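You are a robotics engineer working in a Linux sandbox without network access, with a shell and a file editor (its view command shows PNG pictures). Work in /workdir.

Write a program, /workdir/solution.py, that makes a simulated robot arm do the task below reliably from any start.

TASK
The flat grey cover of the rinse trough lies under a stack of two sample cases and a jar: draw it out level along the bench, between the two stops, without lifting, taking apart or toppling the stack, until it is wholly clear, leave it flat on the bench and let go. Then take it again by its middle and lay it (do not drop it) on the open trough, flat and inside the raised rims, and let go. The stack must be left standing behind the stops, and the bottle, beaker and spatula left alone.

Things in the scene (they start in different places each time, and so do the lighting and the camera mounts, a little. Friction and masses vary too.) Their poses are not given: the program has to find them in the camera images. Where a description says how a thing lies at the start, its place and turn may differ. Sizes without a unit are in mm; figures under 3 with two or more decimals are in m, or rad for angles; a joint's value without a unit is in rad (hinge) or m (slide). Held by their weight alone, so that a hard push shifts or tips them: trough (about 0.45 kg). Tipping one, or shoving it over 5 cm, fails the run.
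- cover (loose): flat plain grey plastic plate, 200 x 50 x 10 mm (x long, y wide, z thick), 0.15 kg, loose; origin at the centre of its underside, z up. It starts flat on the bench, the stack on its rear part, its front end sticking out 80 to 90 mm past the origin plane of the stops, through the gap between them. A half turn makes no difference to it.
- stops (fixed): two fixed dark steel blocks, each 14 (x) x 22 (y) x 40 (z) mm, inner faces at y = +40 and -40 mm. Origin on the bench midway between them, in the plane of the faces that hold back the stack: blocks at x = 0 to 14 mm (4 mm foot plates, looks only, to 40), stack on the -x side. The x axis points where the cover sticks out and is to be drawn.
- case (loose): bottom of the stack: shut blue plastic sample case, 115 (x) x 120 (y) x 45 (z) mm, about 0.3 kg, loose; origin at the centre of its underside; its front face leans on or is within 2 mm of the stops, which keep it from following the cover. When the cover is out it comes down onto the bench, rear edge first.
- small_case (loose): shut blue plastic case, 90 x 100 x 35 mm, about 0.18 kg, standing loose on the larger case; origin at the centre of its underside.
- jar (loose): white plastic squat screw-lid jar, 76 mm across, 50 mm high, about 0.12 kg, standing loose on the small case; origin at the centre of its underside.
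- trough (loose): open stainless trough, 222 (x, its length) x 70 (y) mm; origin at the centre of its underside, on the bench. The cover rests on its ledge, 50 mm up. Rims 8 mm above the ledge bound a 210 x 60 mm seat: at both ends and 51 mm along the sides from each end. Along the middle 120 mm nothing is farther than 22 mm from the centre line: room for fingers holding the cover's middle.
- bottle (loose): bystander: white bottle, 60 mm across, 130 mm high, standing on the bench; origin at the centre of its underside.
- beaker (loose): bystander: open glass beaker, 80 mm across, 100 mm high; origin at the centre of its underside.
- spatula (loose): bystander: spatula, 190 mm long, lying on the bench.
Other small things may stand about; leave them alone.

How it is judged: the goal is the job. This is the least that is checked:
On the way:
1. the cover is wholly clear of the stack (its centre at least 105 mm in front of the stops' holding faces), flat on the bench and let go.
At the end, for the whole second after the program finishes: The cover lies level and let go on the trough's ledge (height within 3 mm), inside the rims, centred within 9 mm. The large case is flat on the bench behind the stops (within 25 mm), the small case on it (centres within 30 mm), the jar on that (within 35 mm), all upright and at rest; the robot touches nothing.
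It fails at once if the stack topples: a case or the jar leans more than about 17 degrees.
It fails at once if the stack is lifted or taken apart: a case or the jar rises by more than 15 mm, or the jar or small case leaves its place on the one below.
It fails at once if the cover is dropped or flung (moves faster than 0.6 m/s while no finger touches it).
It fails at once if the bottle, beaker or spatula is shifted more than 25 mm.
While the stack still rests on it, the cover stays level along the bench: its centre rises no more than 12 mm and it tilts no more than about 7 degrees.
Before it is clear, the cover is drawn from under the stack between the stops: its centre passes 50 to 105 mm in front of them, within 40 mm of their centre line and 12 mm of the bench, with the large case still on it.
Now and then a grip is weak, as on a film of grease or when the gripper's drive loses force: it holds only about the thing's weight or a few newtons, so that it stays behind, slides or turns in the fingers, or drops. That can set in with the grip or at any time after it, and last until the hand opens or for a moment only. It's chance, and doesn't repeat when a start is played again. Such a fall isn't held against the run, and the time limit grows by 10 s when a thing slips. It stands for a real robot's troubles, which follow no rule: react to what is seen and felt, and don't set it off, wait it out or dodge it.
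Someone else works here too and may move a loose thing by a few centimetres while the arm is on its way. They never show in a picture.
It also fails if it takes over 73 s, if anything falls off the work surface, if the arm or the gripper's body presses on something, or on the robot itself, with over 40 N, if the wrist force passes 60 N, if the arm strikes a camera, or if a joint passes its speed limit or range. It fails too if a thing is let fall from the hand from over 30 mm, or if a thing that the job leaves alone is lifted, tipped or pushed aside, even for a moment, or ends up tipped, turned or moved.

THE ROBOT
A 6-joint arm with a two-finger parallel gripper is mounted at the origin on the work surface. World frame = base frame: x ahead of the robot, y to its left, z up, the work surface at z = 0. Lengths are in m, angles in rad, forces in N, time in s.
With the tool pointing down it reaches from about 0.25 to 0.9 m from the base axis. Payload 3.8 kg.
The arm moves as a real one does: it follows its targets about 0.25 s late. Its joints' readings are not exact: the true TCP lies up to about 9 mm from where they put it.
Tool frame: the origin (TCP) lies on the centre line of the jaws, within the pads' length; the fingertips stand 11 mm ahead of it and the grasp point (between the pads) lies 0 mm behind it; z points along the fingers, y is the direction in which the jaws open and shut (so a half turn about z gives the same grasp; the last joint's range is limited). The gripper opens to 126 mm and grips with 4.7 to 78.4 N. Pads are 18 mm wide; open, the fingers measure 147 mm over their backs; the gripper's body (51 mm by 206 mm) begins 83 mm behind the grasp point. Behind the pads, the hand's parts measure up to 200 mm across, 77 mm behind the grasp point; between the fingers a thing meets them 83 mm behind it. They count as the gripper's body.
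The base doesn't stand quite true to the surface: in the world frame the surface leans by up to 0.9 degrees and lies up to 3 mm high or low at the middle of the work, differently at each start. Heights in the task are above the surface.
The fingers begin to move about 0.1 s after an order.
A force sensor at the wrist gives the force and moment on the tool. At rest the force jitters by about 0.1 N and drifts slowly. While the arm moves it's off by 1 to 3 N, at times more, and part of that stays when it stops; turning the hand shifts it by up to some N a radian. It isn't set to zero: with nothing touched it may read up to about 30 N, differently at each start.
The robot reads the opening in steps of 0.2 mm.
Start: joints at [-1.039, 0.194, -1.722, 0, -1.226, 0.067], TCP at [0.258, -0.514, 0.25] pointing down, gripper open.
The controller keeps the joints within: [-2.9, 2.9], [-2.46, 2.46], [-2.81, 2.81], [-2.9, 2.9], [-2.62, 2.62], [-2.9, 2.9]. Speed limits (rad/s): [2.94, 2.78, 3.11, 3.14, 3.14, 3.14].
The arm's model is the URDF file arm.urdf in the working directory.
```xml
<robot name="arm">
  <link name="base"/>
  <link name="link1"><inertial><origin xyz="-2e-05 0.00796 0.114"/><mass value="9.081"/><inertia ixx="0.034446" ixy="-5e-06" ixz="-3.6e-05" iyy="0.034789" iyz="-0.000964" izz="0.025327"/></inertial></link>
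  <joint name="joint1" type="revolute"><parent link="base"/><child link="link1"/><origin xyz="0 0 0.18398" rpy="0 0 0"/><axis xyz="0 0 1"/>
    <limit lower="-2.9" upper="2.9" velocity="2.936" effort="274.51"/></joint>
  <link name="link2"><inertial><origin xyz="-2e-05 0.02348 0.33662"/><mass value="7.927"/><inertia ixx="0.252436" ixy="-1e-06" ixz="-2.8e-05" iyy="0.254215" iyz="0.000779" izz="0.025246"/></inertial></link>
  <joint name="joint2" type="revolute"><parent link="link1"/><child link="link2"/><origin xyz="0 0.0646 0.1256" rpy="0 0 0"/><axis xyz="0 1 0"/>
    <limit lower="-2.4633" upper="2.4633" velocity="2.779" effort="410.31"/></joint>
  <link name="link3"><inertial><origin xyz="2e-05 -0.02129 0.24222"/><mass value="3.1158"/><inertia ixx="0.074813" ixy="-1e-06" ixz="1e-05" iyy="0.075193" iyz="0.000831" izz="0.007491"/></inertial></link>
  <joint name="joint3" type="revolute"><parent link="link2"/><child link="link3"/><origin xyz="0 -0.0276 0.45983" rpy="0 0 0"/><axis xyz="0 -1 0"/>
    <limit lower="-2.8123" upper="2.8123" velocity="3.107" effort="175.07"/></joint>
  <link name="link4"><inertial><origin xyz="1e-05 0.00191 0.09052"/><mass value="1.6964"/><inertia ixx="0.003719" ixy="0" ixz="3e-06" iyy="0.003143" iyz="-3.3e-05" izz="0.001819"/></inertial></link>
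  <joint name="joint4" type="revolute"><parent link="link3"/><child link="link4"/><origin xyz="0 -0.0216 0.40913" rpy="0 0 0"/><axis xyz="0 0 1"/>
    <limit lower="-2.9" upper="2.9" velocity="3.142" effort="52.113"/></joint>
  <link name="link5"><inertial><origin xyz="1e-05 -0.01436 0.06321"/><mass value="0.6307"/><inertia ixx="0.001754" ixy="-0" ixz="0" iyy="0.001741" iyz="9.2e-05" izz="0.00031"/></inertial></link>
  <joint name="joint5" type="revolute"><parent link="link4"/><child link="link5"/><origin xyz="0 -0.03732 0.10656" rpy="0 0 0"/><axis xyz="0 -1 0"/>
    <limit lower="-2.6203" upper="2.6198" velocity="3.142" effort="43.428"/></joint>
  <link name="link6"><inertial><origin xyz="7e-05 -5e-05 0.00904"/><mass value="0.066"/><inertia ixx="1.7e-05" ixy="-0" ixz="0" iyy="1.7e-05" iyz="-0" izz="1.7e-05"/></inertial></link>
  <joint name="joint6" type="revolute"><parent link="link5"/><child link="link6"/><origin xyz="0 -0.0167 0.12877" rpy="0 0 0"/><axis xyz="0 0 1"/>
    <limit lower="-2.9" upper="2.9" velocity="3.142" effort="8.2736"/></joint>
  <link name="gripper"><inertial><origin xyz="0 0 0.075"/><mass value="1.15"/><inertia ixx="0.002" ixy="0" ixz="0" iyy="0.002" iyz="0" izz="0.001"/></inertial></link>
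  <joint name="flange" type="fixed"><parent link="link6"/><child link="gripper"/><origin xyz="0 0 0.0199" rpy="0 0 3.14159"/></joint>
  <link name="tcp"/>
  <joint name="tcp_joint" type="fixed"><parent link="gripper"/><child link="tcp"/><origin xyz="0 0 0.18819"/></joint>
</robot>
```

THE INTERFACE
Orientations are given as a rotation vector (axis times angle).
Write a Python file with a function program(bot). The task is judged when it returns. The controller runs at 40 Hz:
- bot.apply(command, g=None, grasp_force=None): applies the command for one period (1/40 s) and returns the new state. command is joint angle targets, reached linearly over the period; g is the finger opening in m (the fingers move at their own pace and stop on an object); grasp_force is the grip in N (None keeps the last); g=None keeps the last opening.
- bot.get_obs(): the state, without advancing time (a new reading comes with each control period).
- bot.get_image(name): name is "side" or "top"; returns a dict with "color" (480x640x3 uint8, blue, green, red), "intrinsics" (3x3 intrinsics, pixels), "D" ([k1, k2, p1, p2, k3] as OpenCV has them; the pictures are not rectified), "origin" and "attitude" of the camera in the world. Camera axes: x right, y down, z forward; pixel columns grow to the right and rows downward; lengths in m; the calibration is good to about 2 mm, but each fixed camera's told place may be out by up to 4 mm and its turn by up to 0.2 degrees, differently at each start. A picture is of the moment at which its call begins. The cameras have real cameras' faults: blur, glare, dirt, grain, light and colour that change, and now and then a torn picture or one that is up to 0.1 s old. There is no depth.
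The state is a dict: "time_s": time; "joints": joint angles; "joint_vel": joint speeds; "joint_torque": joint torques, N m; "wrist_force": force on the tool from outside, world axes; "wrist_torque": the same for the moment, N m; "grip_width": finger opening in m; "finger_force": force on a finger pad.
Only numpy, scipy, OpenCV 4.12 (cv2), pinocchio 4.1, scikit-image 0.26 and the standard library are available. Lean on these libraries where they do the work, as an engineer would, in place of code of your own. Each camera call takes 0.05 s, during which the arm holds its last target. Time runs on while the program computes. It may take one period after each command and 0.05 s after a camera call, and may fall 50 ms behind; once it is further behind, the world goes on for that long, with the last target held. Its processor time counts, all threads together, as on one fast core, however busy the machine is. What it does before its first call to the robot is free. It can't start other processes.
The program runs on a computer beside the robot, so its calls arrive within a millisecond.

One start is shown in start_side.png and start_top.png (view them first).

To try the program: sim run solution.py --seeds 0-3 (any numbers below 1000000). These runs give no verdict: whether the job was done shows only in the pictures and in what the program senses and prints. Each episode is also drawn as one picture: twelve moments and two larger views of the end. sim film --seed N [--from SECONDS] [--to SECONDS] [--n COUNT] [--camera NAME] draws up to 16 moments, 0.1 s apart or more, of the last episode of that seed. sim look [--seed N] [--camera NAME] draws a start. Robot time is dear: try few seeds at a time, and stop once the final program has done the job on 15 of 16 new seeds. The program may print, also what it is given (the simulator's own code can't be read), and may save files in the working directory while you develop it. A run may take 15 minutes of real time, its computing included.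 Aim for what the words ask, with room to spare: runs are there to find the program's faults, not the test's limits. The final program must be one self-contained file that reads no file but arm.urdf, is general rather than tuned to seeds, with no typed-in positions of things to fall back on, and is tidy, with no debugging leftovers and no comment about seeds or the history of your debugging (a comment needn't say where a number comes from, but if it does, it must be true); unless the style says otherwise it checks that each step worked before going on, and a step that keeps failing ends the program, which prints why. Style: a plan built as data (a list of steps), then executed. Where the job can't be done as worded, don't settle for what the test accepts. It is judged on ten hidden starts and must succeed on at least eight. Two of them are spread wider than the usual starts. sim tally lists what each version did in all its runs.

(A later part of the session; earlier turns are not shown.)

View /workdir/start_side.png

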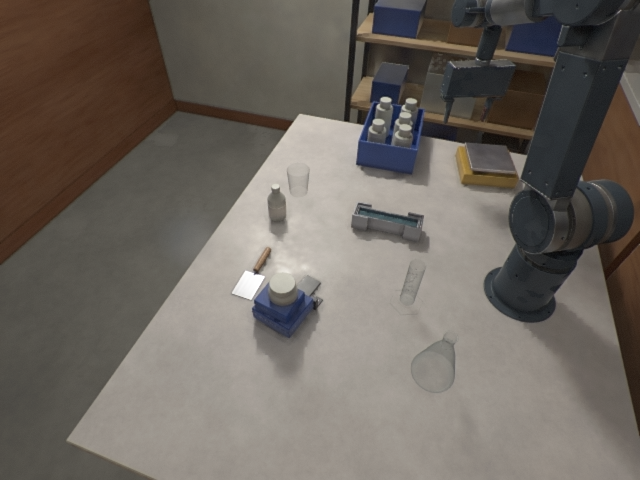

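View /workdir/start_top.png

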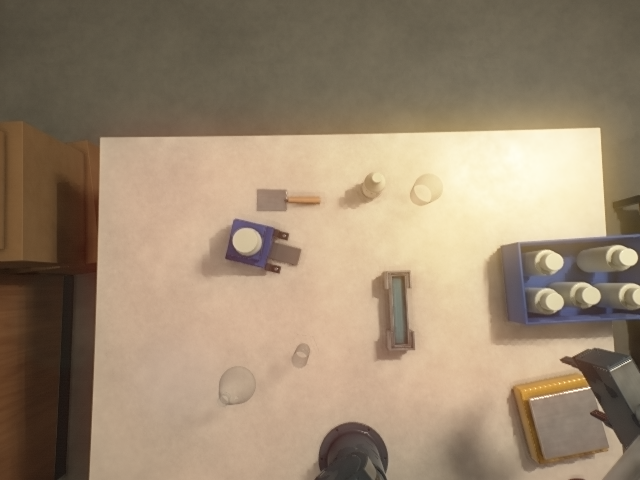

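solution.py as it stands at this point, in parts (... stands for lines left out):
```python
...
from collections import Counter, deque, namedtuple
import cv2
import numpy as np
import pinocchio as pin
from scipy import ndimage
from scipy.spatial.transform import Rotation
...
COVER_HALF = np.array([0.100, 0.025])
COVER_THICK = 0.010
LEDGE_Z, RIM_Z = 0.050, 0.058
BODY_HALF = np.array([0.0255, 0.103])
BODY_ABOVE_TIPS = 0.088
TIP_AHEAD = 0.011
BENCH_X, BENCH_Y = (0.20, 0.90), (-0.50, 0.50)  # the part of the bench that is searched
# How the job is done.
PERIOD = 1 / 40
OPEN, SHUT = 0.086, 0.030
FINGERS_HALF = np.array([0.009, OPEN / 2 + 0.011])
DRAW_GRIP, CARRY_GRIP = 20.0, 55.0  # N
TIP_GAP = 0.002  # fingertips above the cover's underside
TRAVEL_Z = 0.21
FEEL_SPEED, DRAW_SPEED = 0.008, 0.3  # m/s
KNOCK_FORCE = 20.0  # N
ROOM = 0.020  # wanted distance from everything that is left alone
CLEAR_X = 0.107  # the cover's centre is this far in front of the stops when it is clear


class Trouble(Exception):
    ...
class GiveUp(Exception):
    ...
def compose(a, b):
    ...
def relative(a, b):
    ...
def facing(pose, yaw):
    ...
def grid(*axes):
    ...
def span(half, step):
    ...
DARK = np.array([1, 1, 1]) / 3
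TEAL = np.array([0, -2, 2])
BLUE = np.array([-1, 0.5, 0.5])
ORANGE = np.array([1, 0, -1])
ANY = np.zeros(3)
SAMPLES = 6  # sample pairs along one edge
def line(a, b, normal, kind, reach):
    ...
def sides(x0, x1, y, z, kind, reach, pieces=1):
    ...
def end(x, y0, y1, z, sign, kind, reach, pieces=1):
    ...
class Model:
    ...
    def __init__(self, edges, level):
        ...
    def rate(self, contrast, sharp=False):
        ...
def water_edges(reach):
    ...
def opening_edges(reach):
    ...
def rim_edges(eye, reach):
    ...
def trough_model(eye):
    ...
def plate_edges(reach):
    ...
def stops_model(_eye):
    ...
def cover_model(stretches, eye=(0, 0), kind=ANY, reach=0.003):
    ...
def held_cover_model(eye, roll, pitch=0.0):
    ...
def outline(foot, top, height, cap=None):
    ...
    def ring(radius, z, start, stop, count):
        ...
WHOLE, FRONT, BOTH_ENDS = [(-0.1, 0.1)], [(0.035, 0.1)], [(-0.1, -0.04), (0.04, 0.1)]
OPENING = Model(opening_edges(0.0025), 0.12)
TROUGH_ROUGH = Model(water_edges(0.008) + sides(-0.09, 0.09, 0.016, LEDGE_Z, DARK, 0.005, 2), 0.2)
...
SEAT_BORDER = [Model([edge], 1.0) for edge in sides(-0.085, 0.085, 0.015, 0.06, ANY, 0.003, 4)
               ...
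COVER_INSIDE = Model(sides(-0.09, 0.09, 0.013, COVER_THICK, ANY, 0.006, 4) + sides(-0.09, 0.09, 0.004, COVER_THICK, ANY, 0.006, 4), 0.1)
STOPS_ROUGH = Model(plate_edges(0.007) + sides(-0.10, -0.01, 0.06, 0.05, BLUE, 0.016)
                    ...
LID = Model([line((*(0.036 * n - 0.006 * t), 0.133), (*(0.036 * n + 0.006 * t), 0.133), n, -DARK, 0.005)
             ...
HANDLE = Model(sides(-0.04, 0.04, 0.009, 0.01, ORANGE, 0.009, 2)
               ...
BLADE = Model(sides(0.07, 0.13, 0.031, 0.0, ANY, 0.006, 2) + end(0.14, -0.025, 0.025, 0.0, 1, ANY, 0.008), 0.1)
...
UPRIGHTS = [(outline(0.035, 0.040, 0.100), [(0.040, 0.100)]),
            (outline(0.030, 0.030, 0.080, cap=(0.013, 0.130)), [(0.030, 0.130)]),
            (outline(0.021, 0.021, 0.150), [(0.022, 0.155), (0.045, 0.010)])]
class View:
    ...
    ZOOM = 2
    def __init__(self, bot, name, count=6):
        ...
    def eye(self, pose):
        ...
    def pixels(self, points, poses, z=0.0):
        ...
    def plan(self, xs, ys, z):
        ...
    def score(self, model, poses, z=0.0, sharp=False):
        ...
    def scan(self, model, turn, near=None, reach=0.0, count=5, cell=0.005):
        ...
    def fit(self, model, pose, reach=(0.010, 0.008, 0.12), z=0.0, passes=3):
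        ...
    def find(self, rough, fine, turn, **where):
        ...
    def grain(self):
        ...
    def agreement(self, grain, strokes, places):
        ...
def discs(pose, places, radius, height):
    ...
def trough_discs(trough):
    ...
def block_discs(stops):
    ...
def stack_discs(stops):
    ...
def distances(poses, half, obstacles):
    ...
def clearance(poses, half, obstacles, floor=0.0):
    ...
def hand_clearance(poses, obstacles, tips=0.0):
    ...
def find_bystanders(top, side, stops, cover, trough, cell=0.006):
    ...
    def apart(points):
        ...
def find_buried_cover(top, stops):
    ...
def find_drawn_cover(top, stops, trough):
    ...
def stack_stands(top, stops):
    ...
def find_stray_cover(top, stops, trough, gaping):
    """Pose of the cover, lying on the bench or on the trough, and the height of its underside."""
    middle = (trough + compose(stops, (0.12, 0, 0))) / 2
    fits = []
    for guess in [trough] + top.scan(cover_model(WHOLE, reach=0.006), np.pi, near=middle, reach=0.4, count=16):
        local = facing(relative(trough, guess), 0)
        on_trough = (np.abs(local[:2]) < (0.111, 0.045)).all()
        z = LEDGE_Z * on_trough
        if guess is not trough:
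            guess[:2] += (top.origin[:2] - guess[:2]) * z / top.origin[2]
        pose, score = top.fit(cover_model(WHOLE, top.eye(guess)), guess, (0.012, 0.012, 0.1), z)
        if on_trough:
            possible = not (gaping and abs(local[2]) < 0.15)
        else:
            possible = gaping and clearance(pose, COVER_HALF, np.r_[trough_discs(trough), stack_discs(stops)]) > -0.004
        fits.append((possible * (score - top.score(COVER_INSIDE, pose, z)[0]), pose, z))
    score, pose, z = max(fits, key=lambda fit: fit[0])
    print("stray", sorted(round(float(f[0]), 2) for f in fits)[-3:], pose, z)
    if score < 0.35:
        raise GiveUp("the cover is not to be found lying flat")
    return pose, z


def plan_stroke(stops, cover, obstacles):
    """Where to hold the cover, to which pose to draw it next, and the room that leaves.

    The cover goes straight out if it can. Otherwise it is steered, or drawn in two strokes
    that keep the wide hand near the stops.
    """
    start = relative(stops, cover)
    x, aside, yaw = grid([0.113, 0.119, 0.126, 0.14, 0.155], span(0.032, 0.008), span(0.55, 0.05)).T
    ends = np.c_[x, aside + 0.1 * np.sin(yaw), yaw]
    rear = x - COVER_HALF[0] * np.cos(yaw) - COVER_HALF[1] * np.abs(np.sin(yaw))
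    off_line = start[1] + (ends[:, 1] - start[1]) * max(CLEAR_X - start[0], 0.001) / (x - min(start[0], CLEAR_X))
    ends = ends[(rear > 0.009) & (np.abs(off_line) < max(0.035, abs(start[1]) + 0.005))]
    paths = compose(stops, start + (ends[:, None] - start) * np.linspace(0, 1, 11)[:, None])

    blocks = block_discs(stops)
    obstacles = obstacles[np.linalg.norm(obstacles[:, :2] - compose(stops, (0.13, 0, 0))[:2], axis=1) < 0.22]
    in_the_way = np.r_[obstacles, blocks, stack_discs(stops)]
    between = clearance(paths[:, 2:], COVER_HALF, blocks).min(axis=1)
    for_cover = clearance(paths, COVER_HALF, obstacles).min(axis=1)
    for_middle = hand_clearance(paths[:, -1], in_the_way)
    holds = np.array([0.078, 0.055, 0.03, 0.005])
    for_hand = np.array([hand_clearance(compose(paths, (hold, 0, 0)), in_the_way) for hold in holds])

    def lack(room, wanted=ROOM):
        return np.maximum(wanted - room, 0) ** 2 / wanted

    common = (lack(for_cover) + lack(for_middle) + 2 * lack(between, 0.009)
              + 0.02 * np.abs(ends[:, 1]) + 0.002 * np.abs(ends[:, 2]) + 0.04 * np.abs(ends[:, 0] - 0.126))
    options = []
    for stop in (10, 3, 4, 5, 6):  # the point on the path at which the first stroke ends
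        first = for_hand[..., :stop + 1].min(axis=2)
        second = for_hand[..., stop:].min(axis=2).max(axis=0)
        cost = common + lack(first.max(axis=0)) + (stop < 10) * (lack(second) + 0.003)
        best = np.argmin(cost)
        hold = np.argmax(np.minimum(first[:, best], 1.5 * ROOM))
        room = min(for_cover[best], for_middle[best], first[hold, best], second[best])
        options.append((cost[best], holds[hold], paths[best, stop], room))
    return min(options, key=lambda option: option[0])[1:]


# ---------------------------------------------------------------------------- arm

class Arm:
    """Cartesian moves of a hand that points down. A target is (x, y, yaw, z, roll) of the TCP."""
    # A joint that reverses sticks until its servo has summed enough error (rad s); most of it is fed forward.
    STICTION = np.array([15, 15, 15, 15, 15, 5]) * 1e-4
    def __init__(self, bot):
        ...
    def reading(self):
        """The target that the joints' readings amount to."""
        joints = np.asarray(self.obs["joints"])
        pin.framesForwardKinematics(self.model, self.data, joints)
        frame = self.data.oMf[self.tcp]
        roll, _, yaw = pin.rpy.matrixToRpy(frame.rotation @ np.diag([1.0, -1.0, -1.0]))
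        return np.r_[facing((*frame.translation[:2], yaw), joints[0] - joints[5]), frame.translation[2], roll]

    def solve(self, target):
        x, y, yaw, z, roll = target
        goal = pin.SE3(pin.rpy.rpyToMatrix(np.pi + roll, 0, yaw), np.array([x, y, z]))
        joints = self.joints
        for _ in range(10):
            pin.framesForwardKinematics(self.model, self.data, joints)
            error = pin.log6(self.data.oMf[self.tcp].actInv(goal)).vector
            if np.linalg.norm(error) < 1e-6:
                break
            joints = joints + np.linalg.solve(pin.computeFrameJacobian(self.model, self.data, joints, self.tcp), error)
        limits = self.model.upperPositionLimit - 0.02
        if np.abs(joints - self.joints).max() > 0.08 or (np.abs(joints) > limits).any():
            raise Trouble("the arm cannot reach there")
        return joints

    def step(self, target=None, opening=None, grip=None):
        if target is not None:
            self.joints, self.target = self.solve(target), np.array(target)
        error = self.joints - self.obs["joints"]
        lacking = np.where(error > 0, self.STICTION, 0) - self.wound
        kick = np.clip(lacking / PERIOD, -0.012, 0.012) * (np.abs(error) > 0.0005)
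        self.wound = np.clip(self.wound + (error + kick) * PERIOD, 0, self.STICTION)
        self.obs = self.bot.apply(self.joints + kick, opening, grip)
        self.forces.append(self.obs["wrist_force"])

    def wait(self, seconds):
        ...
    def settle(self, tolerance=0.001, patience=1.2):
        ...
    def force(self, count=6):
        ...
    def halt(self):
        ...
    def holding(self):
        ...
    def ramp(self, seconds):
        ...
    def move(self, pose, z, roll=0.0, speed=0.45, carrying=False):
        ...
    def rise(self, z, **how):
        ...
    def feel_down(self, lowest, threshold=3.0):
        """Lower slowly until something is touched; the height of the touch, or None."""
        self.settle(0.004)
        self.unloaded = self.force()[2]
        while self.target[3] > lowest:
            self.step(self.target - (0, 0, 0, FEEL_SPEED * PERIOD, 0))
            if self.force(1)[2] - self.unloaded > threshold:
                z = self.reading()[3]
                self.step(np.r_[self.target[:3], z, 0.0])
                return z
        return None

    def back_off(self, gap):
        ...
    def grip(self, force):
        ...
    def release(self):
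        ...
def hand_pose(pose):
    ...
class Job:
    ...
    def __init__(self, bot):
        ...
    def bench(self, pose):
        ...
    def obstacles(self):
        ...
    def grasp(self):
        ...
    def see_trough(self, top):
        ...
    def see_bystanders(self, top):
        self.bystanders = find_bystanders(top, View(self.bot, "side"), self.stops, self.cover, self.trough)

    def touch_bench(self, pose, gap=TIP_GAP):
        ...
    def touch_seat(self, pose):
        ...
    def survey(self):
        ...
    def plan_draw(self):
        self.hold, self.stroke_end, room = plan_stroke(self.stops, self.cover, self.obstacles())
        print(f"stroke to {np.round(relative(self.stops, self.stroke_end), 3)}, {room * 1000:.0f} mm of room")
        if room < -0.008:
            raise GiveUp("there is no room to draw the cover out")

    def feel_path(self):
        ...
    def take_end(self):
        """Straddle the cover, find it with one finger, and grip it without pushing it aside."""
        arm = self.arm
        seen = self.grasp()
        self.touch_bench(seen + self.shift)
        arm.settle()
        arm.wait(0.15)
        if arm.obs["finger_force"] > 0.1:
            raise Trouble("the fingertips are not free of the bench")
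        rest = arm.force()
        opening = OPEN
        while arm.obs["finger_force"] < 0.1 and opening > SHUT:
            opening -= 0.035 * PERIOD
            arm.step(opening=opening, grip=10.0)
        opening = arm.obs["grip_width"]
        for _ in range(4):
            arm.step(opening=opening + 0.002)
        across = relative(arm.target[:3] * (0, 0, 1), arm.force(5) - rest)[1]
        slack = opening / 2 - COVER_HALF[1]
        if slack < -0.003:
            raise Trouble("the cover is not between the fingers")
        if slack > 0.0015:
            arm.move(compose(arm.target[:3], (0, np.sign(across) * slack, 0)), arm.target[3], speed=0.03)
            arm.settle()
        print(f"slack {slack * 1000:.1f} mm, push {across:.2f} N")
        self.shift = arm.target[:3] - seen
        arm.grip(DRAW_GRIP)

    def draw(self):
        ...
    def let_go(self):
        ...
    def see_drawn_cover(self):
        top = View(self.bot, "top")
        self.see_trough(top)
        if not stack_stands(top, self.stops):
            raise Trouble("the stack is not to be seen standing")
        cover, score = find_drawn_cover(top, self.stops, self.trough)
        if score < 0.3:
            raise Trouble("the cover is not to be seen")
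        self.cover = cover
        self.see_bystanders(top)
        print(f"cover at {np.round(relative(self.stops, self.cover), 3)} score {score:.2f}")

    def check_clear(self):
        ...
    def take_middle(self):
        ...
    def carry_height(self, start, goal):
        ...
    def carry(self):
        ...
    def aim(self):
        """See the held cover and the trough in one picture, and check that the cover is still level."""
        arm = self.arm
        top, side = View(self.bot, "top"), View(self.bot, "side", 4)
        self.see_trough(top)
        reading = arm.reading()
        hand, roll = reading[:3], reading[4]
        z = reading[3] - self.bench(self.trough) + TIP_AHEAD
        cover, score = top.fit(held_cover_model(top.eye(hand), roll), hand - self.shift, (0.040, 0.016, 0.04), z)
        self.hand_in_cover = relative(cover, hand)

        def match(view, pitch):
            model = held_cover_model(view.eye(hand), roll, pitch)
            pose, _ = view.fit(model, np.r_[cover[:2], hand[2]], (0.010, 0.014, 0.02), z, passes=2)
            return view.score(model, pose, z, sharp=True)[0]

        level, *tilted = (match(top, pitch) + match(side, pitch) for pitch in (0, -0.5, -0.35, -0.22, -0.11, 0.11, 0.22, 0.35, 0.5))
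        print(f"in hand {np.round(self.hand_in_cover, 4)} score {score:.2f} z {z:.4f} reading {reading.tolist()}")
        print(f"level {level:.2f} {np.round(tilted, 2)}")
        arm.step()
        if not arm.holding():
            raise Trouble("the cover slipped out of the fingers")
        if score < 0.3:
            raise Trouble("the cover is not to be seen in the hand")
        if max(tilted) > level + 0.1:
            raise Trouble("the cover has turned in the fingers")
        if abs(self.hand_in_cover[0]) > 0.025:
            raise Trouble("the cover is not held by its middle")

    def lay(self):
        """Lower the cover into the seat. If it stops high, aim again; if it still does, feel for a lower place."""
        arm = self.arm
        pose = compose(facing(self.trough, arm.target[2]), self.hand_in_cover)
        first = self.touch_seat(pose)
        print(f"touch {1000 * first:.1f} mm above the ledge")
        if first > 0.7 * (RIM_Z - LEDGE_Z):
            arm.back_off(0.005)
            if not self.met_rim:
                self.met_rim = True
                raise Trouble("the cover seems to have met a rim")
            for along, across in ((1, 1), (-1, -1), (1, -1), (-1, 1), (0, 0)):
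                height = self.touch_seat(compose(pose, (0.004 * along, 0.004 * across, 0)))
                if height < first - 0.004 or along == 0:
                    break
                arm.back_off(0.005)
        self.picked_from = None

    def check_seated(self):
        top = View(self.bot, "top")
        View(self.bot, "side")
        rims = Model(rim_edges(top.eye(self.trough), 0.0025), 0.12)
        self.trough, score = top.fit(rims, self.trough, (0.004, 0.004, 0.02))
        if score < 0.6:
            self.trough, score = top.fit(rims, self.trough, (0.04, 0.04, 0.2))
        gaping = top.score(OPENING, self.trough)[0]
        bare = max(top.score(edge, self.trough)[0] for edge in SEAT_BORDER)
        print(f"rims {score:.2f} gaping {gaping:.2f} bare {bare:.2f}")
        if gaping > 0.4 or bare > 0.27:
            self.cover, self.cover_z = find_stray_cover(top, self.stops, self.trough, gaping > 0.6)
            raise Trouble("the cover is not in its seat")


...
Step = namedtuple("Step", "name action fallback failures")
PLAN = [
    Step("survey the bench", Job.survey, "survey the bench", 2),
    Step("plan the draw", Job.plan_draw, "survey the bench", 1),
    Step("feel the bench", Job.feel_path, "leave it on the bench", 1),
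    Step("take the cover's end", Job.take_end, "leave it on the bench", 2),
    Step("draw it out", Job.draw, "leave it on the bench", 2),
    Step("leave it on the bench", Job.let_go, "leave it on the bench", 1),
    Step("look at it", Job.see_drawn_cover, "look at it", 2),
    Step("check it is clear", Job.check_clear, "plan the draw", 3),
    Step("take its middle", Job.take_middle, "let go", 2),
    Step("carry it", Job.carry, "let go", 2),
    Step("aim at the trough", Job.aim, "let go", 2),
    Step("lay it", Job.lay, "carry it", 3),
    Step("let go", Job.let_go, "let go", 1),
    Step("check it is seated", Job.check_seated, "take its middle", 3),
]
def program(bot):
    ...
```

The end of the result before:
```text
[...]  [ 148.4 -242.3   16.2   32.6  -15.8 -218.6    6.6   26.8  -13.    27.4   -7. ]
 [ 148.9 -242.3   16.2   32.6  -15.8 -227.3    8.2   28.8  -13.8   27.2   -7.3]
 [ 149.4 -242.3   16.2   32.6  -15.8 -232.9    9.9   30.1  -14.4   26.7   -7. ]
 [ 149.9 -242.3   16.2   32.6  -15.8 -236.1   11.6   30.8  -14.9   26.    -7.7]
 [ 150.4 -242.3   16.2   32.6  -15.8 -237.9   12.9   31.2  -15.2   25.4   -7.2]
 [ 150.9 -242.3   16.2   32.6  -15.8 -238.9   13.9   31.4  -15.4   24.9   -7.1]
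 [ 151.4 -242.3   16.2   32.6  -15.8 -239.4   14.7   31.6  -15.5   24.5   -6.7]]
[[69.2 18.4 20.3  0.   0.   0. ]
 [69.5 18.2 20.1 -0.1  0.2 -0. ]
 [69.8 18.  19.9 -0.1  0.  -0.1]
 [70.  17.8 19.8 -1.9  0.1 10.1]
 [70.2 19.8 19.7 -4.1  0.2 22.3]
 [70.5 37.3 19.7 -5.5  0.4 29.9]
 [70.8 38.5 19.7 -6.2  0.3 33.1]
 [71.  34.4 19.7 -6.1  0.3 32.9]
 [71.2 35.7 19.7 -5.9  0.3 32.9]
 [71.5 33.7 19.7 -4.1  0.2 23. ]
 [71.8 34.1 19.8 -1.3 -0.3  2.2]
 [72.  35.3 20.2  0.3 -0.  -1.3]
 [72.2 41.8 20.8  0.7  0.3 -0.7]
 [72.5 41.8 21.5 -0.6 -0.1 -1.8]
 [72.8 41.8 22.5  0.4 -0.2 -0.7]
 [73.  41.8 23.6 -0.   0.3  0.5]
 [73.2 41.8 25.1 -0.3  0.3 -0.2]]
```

```bash
cd /workdir; python3 - <<'E'
s=open('solution.py').read()
def rep(a,b):
    global s
    assert a in s,a
    s=s.replace(a,b)
rep("np.array([15, 15, 15, 15, 15, 5])","np.array([15, 18, 15, 15, 15, 5])")
rep("0.008, 0.3  # m/s","0.007, 0.3  # m/s")
rep('''                z = self.reading()[3]
                self.step(np.r_[self.target[:3], z, 0.0])
                return z
''','''                z = self.reading()[3]
                self.aim_at(np.r_[self.target[:3], z, 0.0])
                return z
''')
rep("    def solve(self, target):\n","    def aim_at(self, target):\n        \"\"\"Make `target` the place to which the next periods lead.\"\"\"\n")
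rep('''            raise Trouble("the arm cannot reach there")
        return joints
''','''            raise Trouble("the arm cannot reach there")
        self.joints, self.target = joints, np.array(target)
''')
rep("            self.joints, self.target = self.solve(target), np.array(target)\n","            self.aim_at(target)\n")
import re
for key in ('print("stray"','print(f"slack','print(f"cover at','print(f"in hand','print(f"level','print(f"touch','print(f"rims','print(f"stroke to'):
    s,n=re.subn(r' *'+re.escape(key)+r'.*\n','',s); assert n==1,key
rep('''        View(self.bot, "side")
        rims''','''        rims''')
open('solution.py','w').write(s)
E
awk 'length>120{print FILENAME": "FNR": "length}' solution.py; cat -n solution.py | sed -n '1,45p;175,215p;330,900p'
```

```text
solution.py: 204: 136
solution.py: 208: 127
solution.py: 258: 123
solution.py: 312: 128
solution.py: 657: 124
solution.py: 870: 132
     1	"""Draw the cover out from under the stack, then lay it on the rinse trough.
     2	
     3	The cameras find things by fitting edge models. The fingertips find the bench and the cover's
     4	sides by touch. Before the cover is laid, the top camera sees it in the hand next to the trough,
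     5	so the errors of arm and camera cancel. The job itself is the list PLAN at the end of the file.
     6	"""
     7	from collections import Counter, deque, namedtuple
     8	
     9	import cv2
    10	import numpy as np
    11	import pinocchio as pin
    12	from scipy import ndimage
    13	from scipy.spatial.transform import Rotation
    14	
    15	cv2.setNumThreads(1)
    16	
    17	# Things and hand, in m.
    18	COVER_HALF = np.array([0.100, 0.025])
    19	COVER_THICK = 0.010
    20	LEDGE_Z, RIM_Z = 0.050, 0.058
    21	BODY_HALF = np.array([0.0255, 0.103])
    22	BODY_ABOVE_TIPS = 0.088
    23	TIP_AHEAD = 0.011
    24	BENCH_X, BENCH_Y = (0.20, 0.90), (-0.50, 0.50)  # the part of the bench that is searched
    25	
    26	# How the job is done.
    27	PERIOD = 1 / 40
    28	OPEN, SHUT = 0.086, 0.030
    29	FINGERS_HALF = np.array([0.009, OPEN / 2 + 0.011])
    30	DRAW_GRIP, CARRY_GRIP = 20.0, 55.0  # N
    31	TIP_GAP = 0.002  # fingertips above the cover's underside
    32	TRAVEL_Z = 0.21
    33	FEEL_SPEED, DRAW_SPEED = 0.007, 0.3  # m/s
    34	KNOCK_FORCE = 20.0  # N
    35	ROOM = 0.020  # wanted distance from everything that is left alone
    36	CLEAR_X = 0.107  # the cover's centre is this far in front of the stops when it is clear
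    37	
    38	
    39	class Trouble(Exception):
    40	    """A step did not work."""
    41	
    42	
    43	class GiveUp(Exception):
    44	    """Trying again would not help."""
    45	
   175	    return Model(edges, 0.12)
   176	
   177	
   178	def held_cover_model(eye, roll, pitch=0.0):
   179	    """The ends of the cover in the hand, with the origin at the TCP."""
   180	    model = cover_model(BOTH_ENDS, eye)
   181	    model.points = (model.points - (0, 0, TIP_AHEAD + TIP_GAP)) @ Rotation.from_euler("yx", (pitch, roll)).as_matrix().T
   182	    return model
   183	
   184	
   185	def outline(foot, top, height, cap=None):
   186	    """Short strokes (point pairs) along the outline of a round standing thing, seen looking along +x."""
   187	    def ring(radius, z, start, stop, count):
   188	        angles = np.linspace(start, stop, count + 1) * np.pi
   189	        return np.stack([radius * np.cos(angles), radius * np.sin(angles), np.full_like(angles, z)], axis=-1)
   190	
   191	    lines = [np.linspace((0, s * foot, 0), (0, s * top, height), 7) for s in (1, -1)]
   192	    lines += [ring(foot, 0, 0.5, 1.5, 8), ring(top, height, -0.5, 0.5, 8)]
   193	    if cap:
   194	        lines.append(ring(*cap, 0, 2, 12))
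   195	    return np.concatenate([np.stack([points[:-1], points[1:]], axis=1) for points in lines])
   196	
   197	
   198	WHOLE, FRONT, BOTH_ENDS = [(-0.1, 0.1)], [(0.035, 0.1)], [(-0.1, -0.04), (0.04, 0.1)]
   199	OPENING = Model(opening_edges(0.0025), 0.12)
   200	TROUGH_ROUGH = Model(water_edges(0.008) + sides(-0.09, 0.09, 0.016, LEDGE_Z, DARK, 0.005, 2), 0.2)
   201	# A seated cover hides this border wherever in the seat it lies, so no edge may show on it.
   202	SEAT_BORDER = [Model([edge], 1.0) for edge in sides(-0.085, 0.085, 0.015, 0.06, ANY, 0.003, 4)
   203	               + end(0.09, -0.014, 0.014, 0.06, 1, ANY, 0.003) + end(-0.09, -0.014, 0.014, 0.06, -1, ANY, 0.003)]
   204	COVER_INSIDE = Model(sides(-0.09, 0.09, 0.013, COVER_THICK, ANY, 0.006, 4) + sides(-0.09, 0.09, 0.004, COVER_THICK, ANY, 0.006, 4), 0.1)
   205	STOPS_ROUGH = Model(plate_edges(0.007) + sides(-0.10, -0.01, 0.06, 0.05, BLUE, 0.016)
   206	                    + end(0.0, -0.03, 0.03, 0.03, 1, BLUE, 0.016), 0.5)
   207	LID = Model([line((*(0.036 * n - 0.006 * t), 0.133), (*(0.036 * n + 0.006 * t), 0.133), n, -DARK, 0.005)
   208	             for n, t in (Rotation.from_euler("z", angle).as_matrix().T[:2, :2] for angle in np.arange(12) * np.pi / 6)], 0.15)
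   209	HANDLE = Model(sides(-0.04, 0.04, 0.009, 0.01, ORANGE, 0.009, 2)
   210	               + [e for s in (1, -1) for e in end(s * 0.047, -0.004, 0.004, 0.01, s, ORANGE, 0.012)], 0.4)
   211	BLADE = Model(sides(0.07, 0.13, 0.031, 0.0, ANY, 0.006, 2) + end(0.14, -0.025, 0.025, 0.0, 1, ANY, 0.008), 0.1)
   212	# Outline, and (radius, height) of the space taken: beaker, bottle, measuring cylinder with its foot.
   213	UPRIGHTS = [(outline(0.035, 0.040, 0.100), [(0.040, 0.100)]),
   214	            (outline(0.030, 0.030, 0.080, cap=(0.013, 0.130)), [(0.030, 0.130)]),
   215	            (outline(0.021, 0.021, 0.150), [(0.022, 0.155), (0.045, 0.010)])]
   330	def trough_discs(trough):
   331	    ends = grid([-0.111, -0.085, -0.06, 0.06, 0.085, 0.111], [-0.035, 0, 0.035])
   332	    return discs(trough, np.r_[ends, grid(span(0.04, 0.02), [-0.022, 0.022])], 0.0, RIM_Z)
   333	
   334	
   335	def block_discs(stops):
   336	    return discs(stops, grid([0, 0.014], [-0.062, -0.04, 0.04, 0.062]), 0.0, 0.040)
   337	
   338	
   339	def stack_discs(stops):
   340	    """The cases and the jar, with slack for where the upper ones stand."""
   341	    return np.r_[discs(stops, grid([-0.09, -0.057, -0.025], span(0.035, 0.035)), 0.025, 0.090),
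   342	                 discs(stops, [(-0.057, 0)], 0.052, 0.140)]
   343	
   344	
   345	def distances(poses, half, obstacles):
   346	    """Distance in plan from a rectangle at each pose to each obstacle; negative where they overlap."""
   347	    local = relative(np.asarray(poses)[..., None, :], obstacles[:, :3])
   348	    along, across = np.abs(local[..., 0]) - half[0], np.abs(local[..., 1]) - half[1]
   349	    outside = np.hypot(np.maximum(along, 0), np.maximum(across, 0))
   350	    return outside + np.minimum(np.maximum(along, across), 0) - obstacles[:, 2]
   351	
   352	
   353	def clearance(poses, half, obstacles, floor=0.0):
   354	    """Distance from a rectangle at each pose to the nearest obstacle that reaches above `floor`."""
   355	    return distances(poses, half, obstacles[obstacles[:, 3] > floor]).min(axis=-1, initial=1.0)
   356	
   357	
   358	def hand_clearance(poses, obstacles, tips=0.0):
   359	    return np.minimum(clearance(poses, FINGERS_HALF, obstacles, tips),
   360	                      clearance(poses, BODY_HALF, obstacles, tips + BODY_ABOVE_TIPS + TIP_GAP))
   361	
   362	
   363	def find_bystanders(top, side, stops, cover, trough, cell=0.006):
   364	    """Discs for the things that are left alone."""
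   365	    xs, ys = np.arange(*BENCH_X, cell), np.arange(*BENCH_Y, cell)
   366	    places = grid(xs, ys)
   367	    known = [(compose(stops, (-0.038, 0, 0)), (0.078, 0.062)), (cover, COVER_HALF), (trough, (0.111, 0.035))]
   368	
   369	    def apart(points):
   370	        """Distance of each point from the stack, the cover and the trough."""
   371	        points = np.c_[points, np.zeros((len(points), 2))]
   372	        return np.min([distances(pose, half, points) for pose, half in known], axis=0)
   373	
   374	    plans = [top.plan(xs, ys, z) for z in (0.0, 0.11)]
   375	    at_foot, at_top = ((np.median(plan, axis=(0, 1)) - plan) @ BLUE > 0.25 for plan in plans)
   376	    blue = ndimage.binary_opening(at_foot & at_top, iterations=2)
   377	    fringe = (blue & ~ndimage.binary_erosion(blue)).ravel() & (apart(places) > 0.035)
   378	    found = [discs(np.zeros(3), places[fringe][::2], 0.0, 0.16)]  # a blue crate and what it holds
   379	
   380	    for handle in top.scan(HANDLE, np.pi, near=compose(stops, (0.1, 0, 0)), reach=0.25):
   381	        if apart([handle[:2]])[0] > 0.015 and top.score(HANDLE, handle)[0] > 0.35:
   382	            spatula = max((handle, handle + (0, 0, np.pi)), key=lambda pose: top.score(BLADE, pose)[0])
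   383	            parts = np.r_[discs(spatula, grid(span(0.04, 0.02), [0]), 0.012, 0.025),
   384	                          discs(spatula, grid([0.07, 0.1, 0.13], [-0.022, 0.022]), 0.012, 0.010)]
   385	            found.append(parts[apart(parts[:, :2]) > 0.012])
   386	            break
   387	
   388	    free = (apart(places) > 0.025) & ~ndimage.binary_dilation(blue, iterations=6).ravel()
   389	    grains = top.grain(), side.grain()
   390	    for strokes, parts in UPRIGHTS:
   391	        above, aside = (view.agreement(grain, strokes, places).reshape(len(xs), len(ys))
   392	                        for view, grain in zip((top, side), grains))
   393	        votes = (above + ndimage.maximum_filter(aside, 5)).ravel() * free
   394	        if votes.max() > 0.45:
   395	            nearby = places[np.argmax(votes)] + grid(span(cell, 0.002), span(cell, 0.002))
   396	            place = nearby[np.argmax(top.agreement(grains[0], strokes, nearby))]
   397	            found.append(np.array([(*place, *part) for part in parts]))
   398	            free &= np.linalg.norm(places - place, axis=1) > 0.055
   399	    return np.concatenate(found)
   400	
   401	
   402	def find_buried_cover(top, stops):
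   403	    """Pose of the cover as it starts, and its score. So little of it shows that its turn is half trusted."""
   404	    guess = compose(stops, (-0.015, 0, 0))
   405	    model = cover_model(FRONT, top.eye(guess))
   406	    pose, _ = top.fit(model, guess, (0.008, 0.010, 0.04))
   407	    tip = compose(pose, (0.085, 0, 0))
   408	    tip[2] = stops[2] + np.clip(pose[2] - stops[2], -0.06, 0.06) / 2
   409	    return top.fit(model, compose(tip, (-0.085, 0, 0)), (0.002, 0.002, 0.0))
   410	
   411	
   412	def find_drawn_cover(top, stops, trough):
   413	    """Pose of the cover, partly or wholly drawn out in front of the stops, and its score."""
   414	    poses = compose(stops, grid(np.arange(-0.025, 0.195, 0.005), span(0.09, 0.005), span(0.66, 0.06)))
   415	    poses = poses[clearance(poses, COVER_HALF, block_discs(stops)) > -0.008]
   416	    scores = top.score(cover_model(FRONT, kind=DARK, reach=0.005), poses, sharp=True)
   417	    poses = poses[np.argsort(-scores)[:2000]]
   418	    guess = poses[np.argmax(clearance(poses, COVER_HALF, trough_discs(trough)) > -0.008)]
   419	    showing_from = max(0.025 - relative(stops, guess)[0], -COVER_HALF[0])
   420	    return top.fit(cover_model([(showing_from, COVER_HALF[0])], top.eye(guess)), guess)
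   421	
   422	
   423	def stack_stands(top, stops):
   424	    """Whether the jar's lid is still up on the cases behind the stops."""
   425	    return top.fit(LID, compose(stops, (-0.06, 0, 0)), (0.05, 0.04, 0.0), passes=2)[1] > 0.3
   426	
   427	
   428	def find_stray_cover(top, stops, trough, gaping):
   429	    """Pose of the cover, lying on the bench or on the trough, and the height of its underside."""
   430	    middle = (trough + compose(stops, (0.12, 0, 0))) / 2
   431	    fits = []
   432	    for guess in [trough] + top.scan(cover_model(WHOLE, reach=0.006), np.pi, near=middle, reach=0.4, count=16):
   433	        local = facing(relative(trough, guess), 0)
   434	        on_trough = (np.abs(local[:2]) < (0.111, 0.045)).all()
   435	        z = LEDGE_Z * on_trough
   436	        if guess is not trough:
   437	            guess[:2] += (top.origin[:2] - guess[:2]) * z / top.origin[2]
   438	        pose, score = top.fit(cover_model(WHOLE, top.eye(guess)), guess, (0.012, 0.012, 0.1), z)
   439	        if on_trough:
   440	            possible = not (gaping and abs(local[2]) < 0.15)
   441	        else:
   442	            possible = gaping and clearance(pose, COVER_HALF, np.r_[trough_discs(trough), stack_discs(stops)]) > -0.004
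   443	        fits.append((possible * (score - top.score(COVER_INSIDE, pose, z)[0]), pose, z))
   444	    score, pose, z = max(fits, key=lambda fit: fit[0])
   445	    if score < 0.35:
   446	        raise GiveUp("the cover is not to be found lying flat")
   447	    return pose, z
   448	
   449	
   450	def plan_stroke(stops, cover, obstacles):
   451	    """Where to hold the cover, to which pose to draw it next, and the room that leaves.
   452	
   453	    The cover goes straight out if it can. Otherwise it is steered, or drawn in two strokes
   454	    that keep the wide hand near the stops.
   455	    """
   456	    start = relative(stops, cover)
   457	    x, aside, yaw = grid([0.113, 0.119, 0.126, 0.14, 0.155], span(0.032, 0.008), span(0.55, 0.05)).T
   458	    ends = np.c_[x, aside + 0.1 * np.sin(yaw), yaw]
   459	    rear = x - COVER_HALF[0] * np.cos(yaw) - COVER_HALF[1] * np.abs(np.sin(yaw))
   460	    off_line = start[1] + (ends[:, 1] - start[1]) * max(CLEAR_X - start[0], 0.001) / (x - min(start[0], CLEAR_X))
   461	    ends = ends[(rear > 0.009) & (np.abs(off_line) < max(0.035, abs(start[1]) + 0.005))]
   462	    paths = compose(stops, start + (ends[:, None] - start) * np.linspace(0, 1, 11)[:, None])
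   463	
   464	    blocks = block_discs(stops)
   465	    obstacles = obstacles[np.linalg.norm(obstacles[:, :2] - compose(stops, (0.13, 0, 0))[:2], axis=1) < 0.22]
   466	    in_the_way = np.r_[obstacles, blocks, stack_discs(stops)]
   467	    between = clearance(paths[:, 2:], COVER_HALF, blocks).min(axis=1)
   468	    for_cover = clearance(paths, COVER_HALF, obstacles).min(axis=1)
   469	    for_middle = hand_clearance(paths[:, -1], in_the_way)
   470	    holds = np.array([0.078, 0.055, 0.03, 0.005])
   471	    for_hand = np.array([hand_clearance(compose(paths, (hold, 0, 0)), in_the_way) for hold in holds])
   472	
   473	    def lack(room, wanted=ROOM):
   474	        return np.maximum(wanted - room, 0) ** 2 / wanted
   475	
   476	    common = (lack(for_cover) + lack(for_middle) + 2 * lack(between, 0.009)
   477	              + 0.02 * np.abs(ends[:, 1]) + 0.002 * np.abs(ends[:, 2]) + 0.04 * np.abs(ends[:, 0] - 0.126))
   478	    options = []
   479	    for stop in (10, 3, 4, 5, 6):  # the point on the path at which the first stroke ends
   480	        first = for_hand[..., :stop + 1].min(axis=2)
   481	        second = for_hand[..., stop:].min(axis=2).max(axis=0)
   482	        cost = common + lack(first.max(axis=0)) + (stop < 10) * (lack(second) + 0.003)
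   483	        best = np.argmin(cost)
   484	        hold = np.argmax(np.minimum(first[:, best], 1.5 * ROOM))
   485	        room = min(for_cover[best], for_middle[best], first[hold, best], second[best])
   486	        options.append((cost[best], holds[hold], paths[best, stop], room))
   487	    return min(options, key=lambda option: option[0])[1:]
   488	
   489	
   490	# ---------------------------------------------------------------------------- arm
   491	
   492	class Arm:
   493	    """Cartesian moves of a hand that points down. A target is (x, y, yaw, z, roll) of the TCP."""
   494	    # A joint that reverses sticks until its servo has summed enough error (rad s); most of it is fed forward.
   495	    STICTION = np.array([15, 18, 15, 15, 15, 5]) * 1e-4
   496	
   497	    def __init__(self, bot):
   498	        self.bot = bot
< truncated lines 262-376 >
...lf.step()
   614	            if self.obs["finger_force"] > 0.8 * force:
   615	                break
   616	        self.wait(0.1)
   617	        if not self.holding():
   618	            raise Trouble("the fingers did not close on the cover")
   619	
   620	    def release(self):
   621	        """Open gently at first, so that the cover stays where it is."""
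   622	        for opening in np.linspace(min(self.obs["grip_width"], OPEN), OPEN, 10):
   623	            self.step(opening=opening)
   624	        self.wait(0.2)
   625	
   626	
   627	def hand_pose(pose):
   628	    """The grasp at `pose` or its half turn, whichever keeps the last joint well within its range."""
   629	    return facing(pose, np.arctan2(pose[1], pose[0]) - 0.8)
   630	
   631	
   632	# ---------------------------------------------------------------------------- the job
   633	
   634	class Job:
   635	    """What is known so far, and the steps."""
   636	
   637	    def __init__(self, bot):
   638	        self.bot = bot
   639	        self.arm = Arm(bot)
   640	        self.park = self.arm.target
   641	        self.camera = self.stops = self.trough = self.cover = self.bystanders = None
   642	        self.cover_z = 0.0  # height of the lying cover's underside
   643	        self.hold = self.stroke_end = None
   644	        self.touches = []  # TCP readings (x, y, z) with the fingertips on the bench
   645	        self.shift = np.zeros(3)  # what to add to a seen pose to get the arm's reading there
   646	        self.picked_from = None  # the hand's target at the pick, while the cover is in the air
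   647	        self.hand_in_cover = None
   648	        self.met_rim = False
   649	
   650	    def bench(self, pose):
   651	        """The TCP's height reading with the fingertips on the bench at `pose`."""
   652	        if not self.touches:
   653	            return TIP_AHEAD
   654	        touches = np.array(self.touches)
   655	        centre = touches.mean(axis=0)
   656	        offsets = touches - centre
   657	        slope = np.linalg.solve(offsets[:, :2].T @ offsets[:, :2] + 0.03 ** 2 * np.eye(2), offsets[:, :2].T @ offsets[:, 2])
   658	        return centre[2] + slope @ (pose[:2] - centre[:2])
   659	
   660	    def obstacles(self):
   661	        return np.r_[self.bystanders, trough_discs(self.trough)]
   662	
   663	    def grasp(self):
   664	        """The hand's pose at the start of the planned stroke."""
   665	        return hand_pose(compose(self.cover, (self.hold, 0, 0)))
   666	
   667	    def see_trough(self, top):
   668	        where = {} if self.trough is None else {"near": self.trough, "reach": 0.08}
   669	        trough, score = top.find(TROUGH_ROUGH, trough_model, np.pi, **where)
   670	        if score < 0.35:
   671	            raise Trouble("the trough is not to be seen")
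   672	        self.trough = trough
   673	
   674	    def see_bystanders(self, top):
   675	        self.bystanders = find_bystanders(top, View(self.bot, "side"), self.stops, self.cover, self.trough)
   676	
   677	    def touch_bench(self, pose, gap=TIP_GAP):
   678	        """Come down with open fingers at `pose` until they touch the bench, then hover `gap` above it."""
   679	        arm = self.arm
   680	        doubt = 0.007 if self.touches else 0.016
   681	        expected = self.bench(pose)
   682	        arm.move(pose, arm.target[3])
   683	        arm.settle(0.02)
   684	        arm.rise(expected + max(doubt, COVER_THICK + 0.003), speed=0.22)
   685	        z = arm.feel_down(expected - doubt - 0.006)
   686	        if z is None:
   687	            raise Trouble("the fingertips did not find the bench")
   688	        arm.back_off(gap)
   689	        if z > expected + doubt:
   690	            raise Trouble("the fingertips came down on something")
   691	        self.touches.append((*pose[:2], z))
   692	
   693	    def touch_seat(self, pose):
   694	        """Lower the held cover at `pose`; by how much it stops above the ledge's expected height."""
   695	        arm = self.arm
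   696	        seated = self.bench(pose) + LEDGE_Z + TIP_GAP
   697	        arm.move(pose, arm.target[3], speed=0.2, carrying=True)
   698	        arm.rise(seated + 0.015, speed=0.12, carrying=True)
   699	        z = arm.feel_down(seated - 0.012)
   700	        if z is None or not arm.holding():
   701	            raise Trouble("the cover did not meet the trough")
   702	        return z - seated
   703	
   704	    # Steps
   705	
   706	    def survey(self):
   707	        top = View(self.bot, "top")
   708	        self.camera = top.origin
   709	        self.stops, score = top.find(STOPS_ROUGH, stops_model, 2 * np.pi, count=10)
   710	        if score < 0.4:
   711	            raise Trouble("the stops are not to be seen")
   712	        self.cover, score = find_buried_cover(top, self.stops)
   713	        if score < 0.3:
   714	            raise Trouble("the cover is not to be seen between the stops")
   715	        self.see_trough(top)
   716	        self.see_bystanders(top)
   717	
   718	    def plan_draw(self):
   719	        self.hold, self.stroke_end, room = plan_stroke(self.stops, self.cover, self.obstacles())
   720	        if room < -0.008:
   721	            raise GiveUp("there is no room to draw the cover out")
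   722	
   723	    def feel_path(self):
   724	        """Touch the bench far along the stroke, but well away from the trough, to learn its slope."""
   725	        self.arm.step(opening=OPEN)
   726	        poses = compose(np.linspace(self.cover, self.stroke_end, 10), (self.hold, 0, 0))
   727	        poses = poses[clearance(poses, FINGERS_HALF, trough_discs(self.trough)) > 0.045]
   728	        if not self.touches and len(poses) and np.linalg.norm((poses[-1] - poses[0])[:2]) > 0.06:
   729	            self.touch_bench(facing(poses[-1], self.grasp()[2]), gap=0.022)
   730	
   731	    def take_end(self):
   732	        """Straddle the cover, find it with one finger, and grip it without pushing it aside."""
   733	        arm = self.arm
   734	        seen = self.grasp()
   735	        self.touch_bench(seen + self.shift)
   736	        arm.settle()
   737	        arm.wait(0.15)
   738	        if arm.obs["finger_force"] > 0.1:
   739	            raise Trouble("the fingertips are not free of the bench")
   740	        rest = arm.force()
   741	        opening = OPEN
   742	        while arm.obs["finger_force"] < 0.1 and opening > SHUT:
   743	            opening -= 0.035 * PERIOD
   744	            arm.step(opening=opening, grip=10.0)
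   745	        opening = arm.obs["grip_width"]
   746	        for _ in range(4):
   747	            arm.step(opening=opening + 0.002)
   748	        across = relative(arm.target[:3] * (0, 0, 1), arm.force(5) - rest)[1]
   749	        slack = opening / 2 - COVER_HALF[1]
   750	        if slack < -0.003:
   751	            raise Trouble("the cover is not between the fingers")
   752	        if slack > 0.0015:
   753	            arm.move(compose(arm.target[:3], (0, np.sign(across) * slack, 0)), arm.target[3], speed=0.03)
   754	            arm.settle()
   755	        self.shift = arm.target[:3] - seen
   756	        arm.grip(DRAW_GRIP)
   757	
   758	    def draw(self):
   759	        """Draw the cover along the bench in one smooth stroke.
   760	
   761	        The stroke is brisk: the stack leans most just as it tips off the cover's rear end, and the
   762	        sooner that is over, the less the jar and the small case slide.
   763	        """
   764	        arm = self.arm
   765	        grasp, way = (self.hold, 0, 0), self.stroke_end - self.cover
   766	        offset = arm.target[:3] - compose(self.cover, grasp)
   767	        height = arm.target[3] - self.bench(arm.target) + 0.0008  # so as not to press the cover onto the bench
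   768	        rest = arm.force()
   769	        seconds = 0.35 + np.linalg.norm(way[:2]) / DRAW_SPEED + 0.6 * abs(way[2])
   770	        for u in np.r_[np.zeros(8), arm.ramp(seconds), np.ones(28)]:
   771	            pose = compose(self.cover + u * way, grasp) + offset
   772	            arm.step(np.r_[pose, self.bench(pose) + height, 0.0])
   773	            if np.linalg.norm((arm.force(1) - rest)[:2]) > KNOCK_FORCE:
   774	                arm.halt()
   775	                raise Trouble("the cover is caught on something")
   776	        if not arm.holding():
   777	            raise Trouble("the cover slipped out of the fingers")
   778	
   779	    def let_go(self):
   780	        """Open the hand and take the arm out of the cameras' way; a cover still in the air is put back first."""
   781	        arm = self.arm
   782	        if self.picked_from is not None and arm.holding():
   783	            pose, z = self.picked_from[:3], self.picked_from[3]
   784	            arm.rise(max(arm.target[3], self.carry_height(arm.target[:3], pose)))
   785	            arm.move(pose, arm.target[3])
   786	            arm.rise(z + 0.015, speed=0.1)
   787	            arm.feel_down(z - 0.002, threshold=8.0)
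   788	        self.picked_from = None
   789	        arm.release()
   790	        arm.rise(max(arm.target[3], TRAVEL_Z), speed=0.35)
   791	        arm.move(self.park[:3], self.park[3], speed=0.52)
   792	
   793	    def see_drawn_cover(self):
   794	        top = View(self.bot, "top")
   795	        self.see_trough(top)
   796	        if not stack_stands(top, self.stops):
   797	            raise Trouble("the stack is not to be seen standing")
   798	        cover, score = find_drawn_cover(top, self.stops, self.trough)
   799	        if score < 0.3:
   800	            raise Trouble("the cover is not to be seen")
   801	        self.cover = cover
   802	        self.see_bystanders(top)
   803	
   804	    def check_clear(self):
   805	        out = relative(self.stops, self.cover)
   806	        if out[0] < CLEAR_X:
   807	            raise Trouble(f"the cover's centre is only {out[0] * 1000:.0f} mm in front of the stops")
   808	
   809	    def take_middle(self):
   810	        arm = self.arm
   811	        pose = hand_pose(self.cover) + self.shift
   812	        if self.cover_z == 0:
   813	            if (hand_clearance(self.cover, self.bystanders) < -0.01
   814	                    or hand_clearance(self.cover, trough_discs(self.trough)) < 0.003):
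   815	                raise GiveUp("there is no room for the hand at the cover's middle")
   816	            self.touch_bench(pose)
   817	        else:
   818	            arm.move(pose, arm.target[3])
   819	            arm.settle(0.02)
   820	            underside = self.bench(pose) + self.cover_z
   821	            arm.rise(underside + 0.024, speed=0.15)
   822	            if arm.feel_down(underside + 2 * TIP_GAP) is not None:
   823	                arm.back_off(TIP_GAP)
   824	        arm.settle()
   825	        arm.grip(CARRY_GRIP)
   826	        self.picked_from = arm.target
   827	
   828	    def carry_height(self, start, goal):
   829	        """Lowest TCP height at which cover and hand pass over everything between two poses."""
   830	        path = np.linspace(start, goal, 20)
   831	        obstacles = np.r_[self.obstacles(), stack_discs(self.stops)]
   832	        for height in np.arange(RIM_Z + ROOM, 0.2, 0.01):
   833	            room = min(clearance(path, COVER_HALF, obstacles, height - ROOM).min(),
   834	                       clearance(path, BODY_HALF, obstacles, height + BODY_ABOVE_TIPS - 2.5 * ROOM).min())
   835	            if room > ROOM:
   836	                break
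   837	        return self.bench(goal) + TIP_GAP + height
   838	
   839	    def carry(self):
   840	        """Hold the cover beside the trough, the wrist leaning out of the top camera's line of sight."""
   841	        arm = self.arm
   842	        if not arm.holding():
   843	            raise Trouble("the cover is not in the hand")
   844	        over = hand_pose(self.trough)
   845	        eye = relative(over, self.camera)[1]
   846	        beside = compose(over, (0, -np.sign(eye) * 0.095, 0))
   847	        z = self.carry_height(arm.target[:3], beside)
   848	        roll = np.sign(eye) * max(0.45 - np.arctan2(abs(eye) + 0.095, self.camera[2] - z), 0)
   849	        arm.rise(z, speed=0.15, carrying=True)
   850	        arm.settle(0.01)
   851	        arm.move(beside, z, roll, speed=0.25, carrying=True)
   852	        arm.settle()
   853	
   854	    def aim(self):
   855	        """See the held cover and the trough in one picture, and check that the cover is still level."""
   856	        arm = self.arm
   857	        top, side = View(self.bot, "top"), View(self.bot, "side", 4)
   858	        self.see_trough(top)
   859	        reading = arm.reading()
   860	        hand, roll = reading[:3], reading[4]
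   861	        z = reading[3] - self.bench(self.trough) + TIP_AHEAD
   862	        cover, score = top.fit(held_cover_model(top.eye(hand), roll), hand - self.shift, (0.040, 0.016, 0.04), z)
   863	        self.hand_in_cover = relative(cover, hand)
   864	
   865	        def match(view, pitch):
   866	            model = held_cover_model(view.eye(hand), roll, pitch)
   867	            pose, _ = view.fit(model, np.r_[cover[:2], hand[2]], (0.010, 0.014, 0.02), z, passes=2)
   868	            return view.score(model, pose, z, sharp=True)[0]
   869	
   870	        level, *tilted = (match(top, pitch) + match(side, pitch) for pitch in (0, -0.5, -0.35, -0.22, -0.11, 0.11, 0.22, 0.35, 0.5))
   871	        arm.step()
   872	        if not arm.holding():
   873	            raise Trouble("the cover slipped out of the fingers")
   874	        if score < 0.3:
   875	            raise Trouble("the cover is not to be seen in the hand")
   876	        if max(tilted) > level + 0.1:
   877	            raise Trouble("the cover has turned in the fingers")
   878	        if abs(self.hand_in_cover[0]) > 0.025:
   879	            raise Trouble("the cover is not held by its middle")
   880	
   881	    def lay(self):
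   882	        """Lower the cover into the seat. If it stops high, aim again; if it still does, feel for a lower place."""
   883	        arm = self.arm
   884	        pose = compose(facing(self.trough, arm.target[2]), self.hand_in_cover)
   885	        first = self.touch_seat(pose)
   886	        if first > 0.7 * (RIM_Z - LEDGE_Z):
   887	            arm.back_off(0.005)
   888	            if not self.met_rim:
   889	                self.met_rim = True
   890	                raise Trouble("the cover seems to have met a rim")
   891	            for along, across in ((1, 1), (-1, -1), (1, -1), (-1, 1), (0, 0)):
   892	                height = self.touch_seat(compose(pose, (0.004 * along, 0.004 * across, 0)))
   893	                if height < first - 0.004 or along == 0:
   894	                    break
   895	                arm.back_off(0.005)
   896	        self.picked_from = None
   897	
   898	    def check_seated(self):
   899	        top = View(self.bot, "top")
   900	        rims = Model(rim_edges(top.eye(self.trough), 0.0025), 0.12)
```

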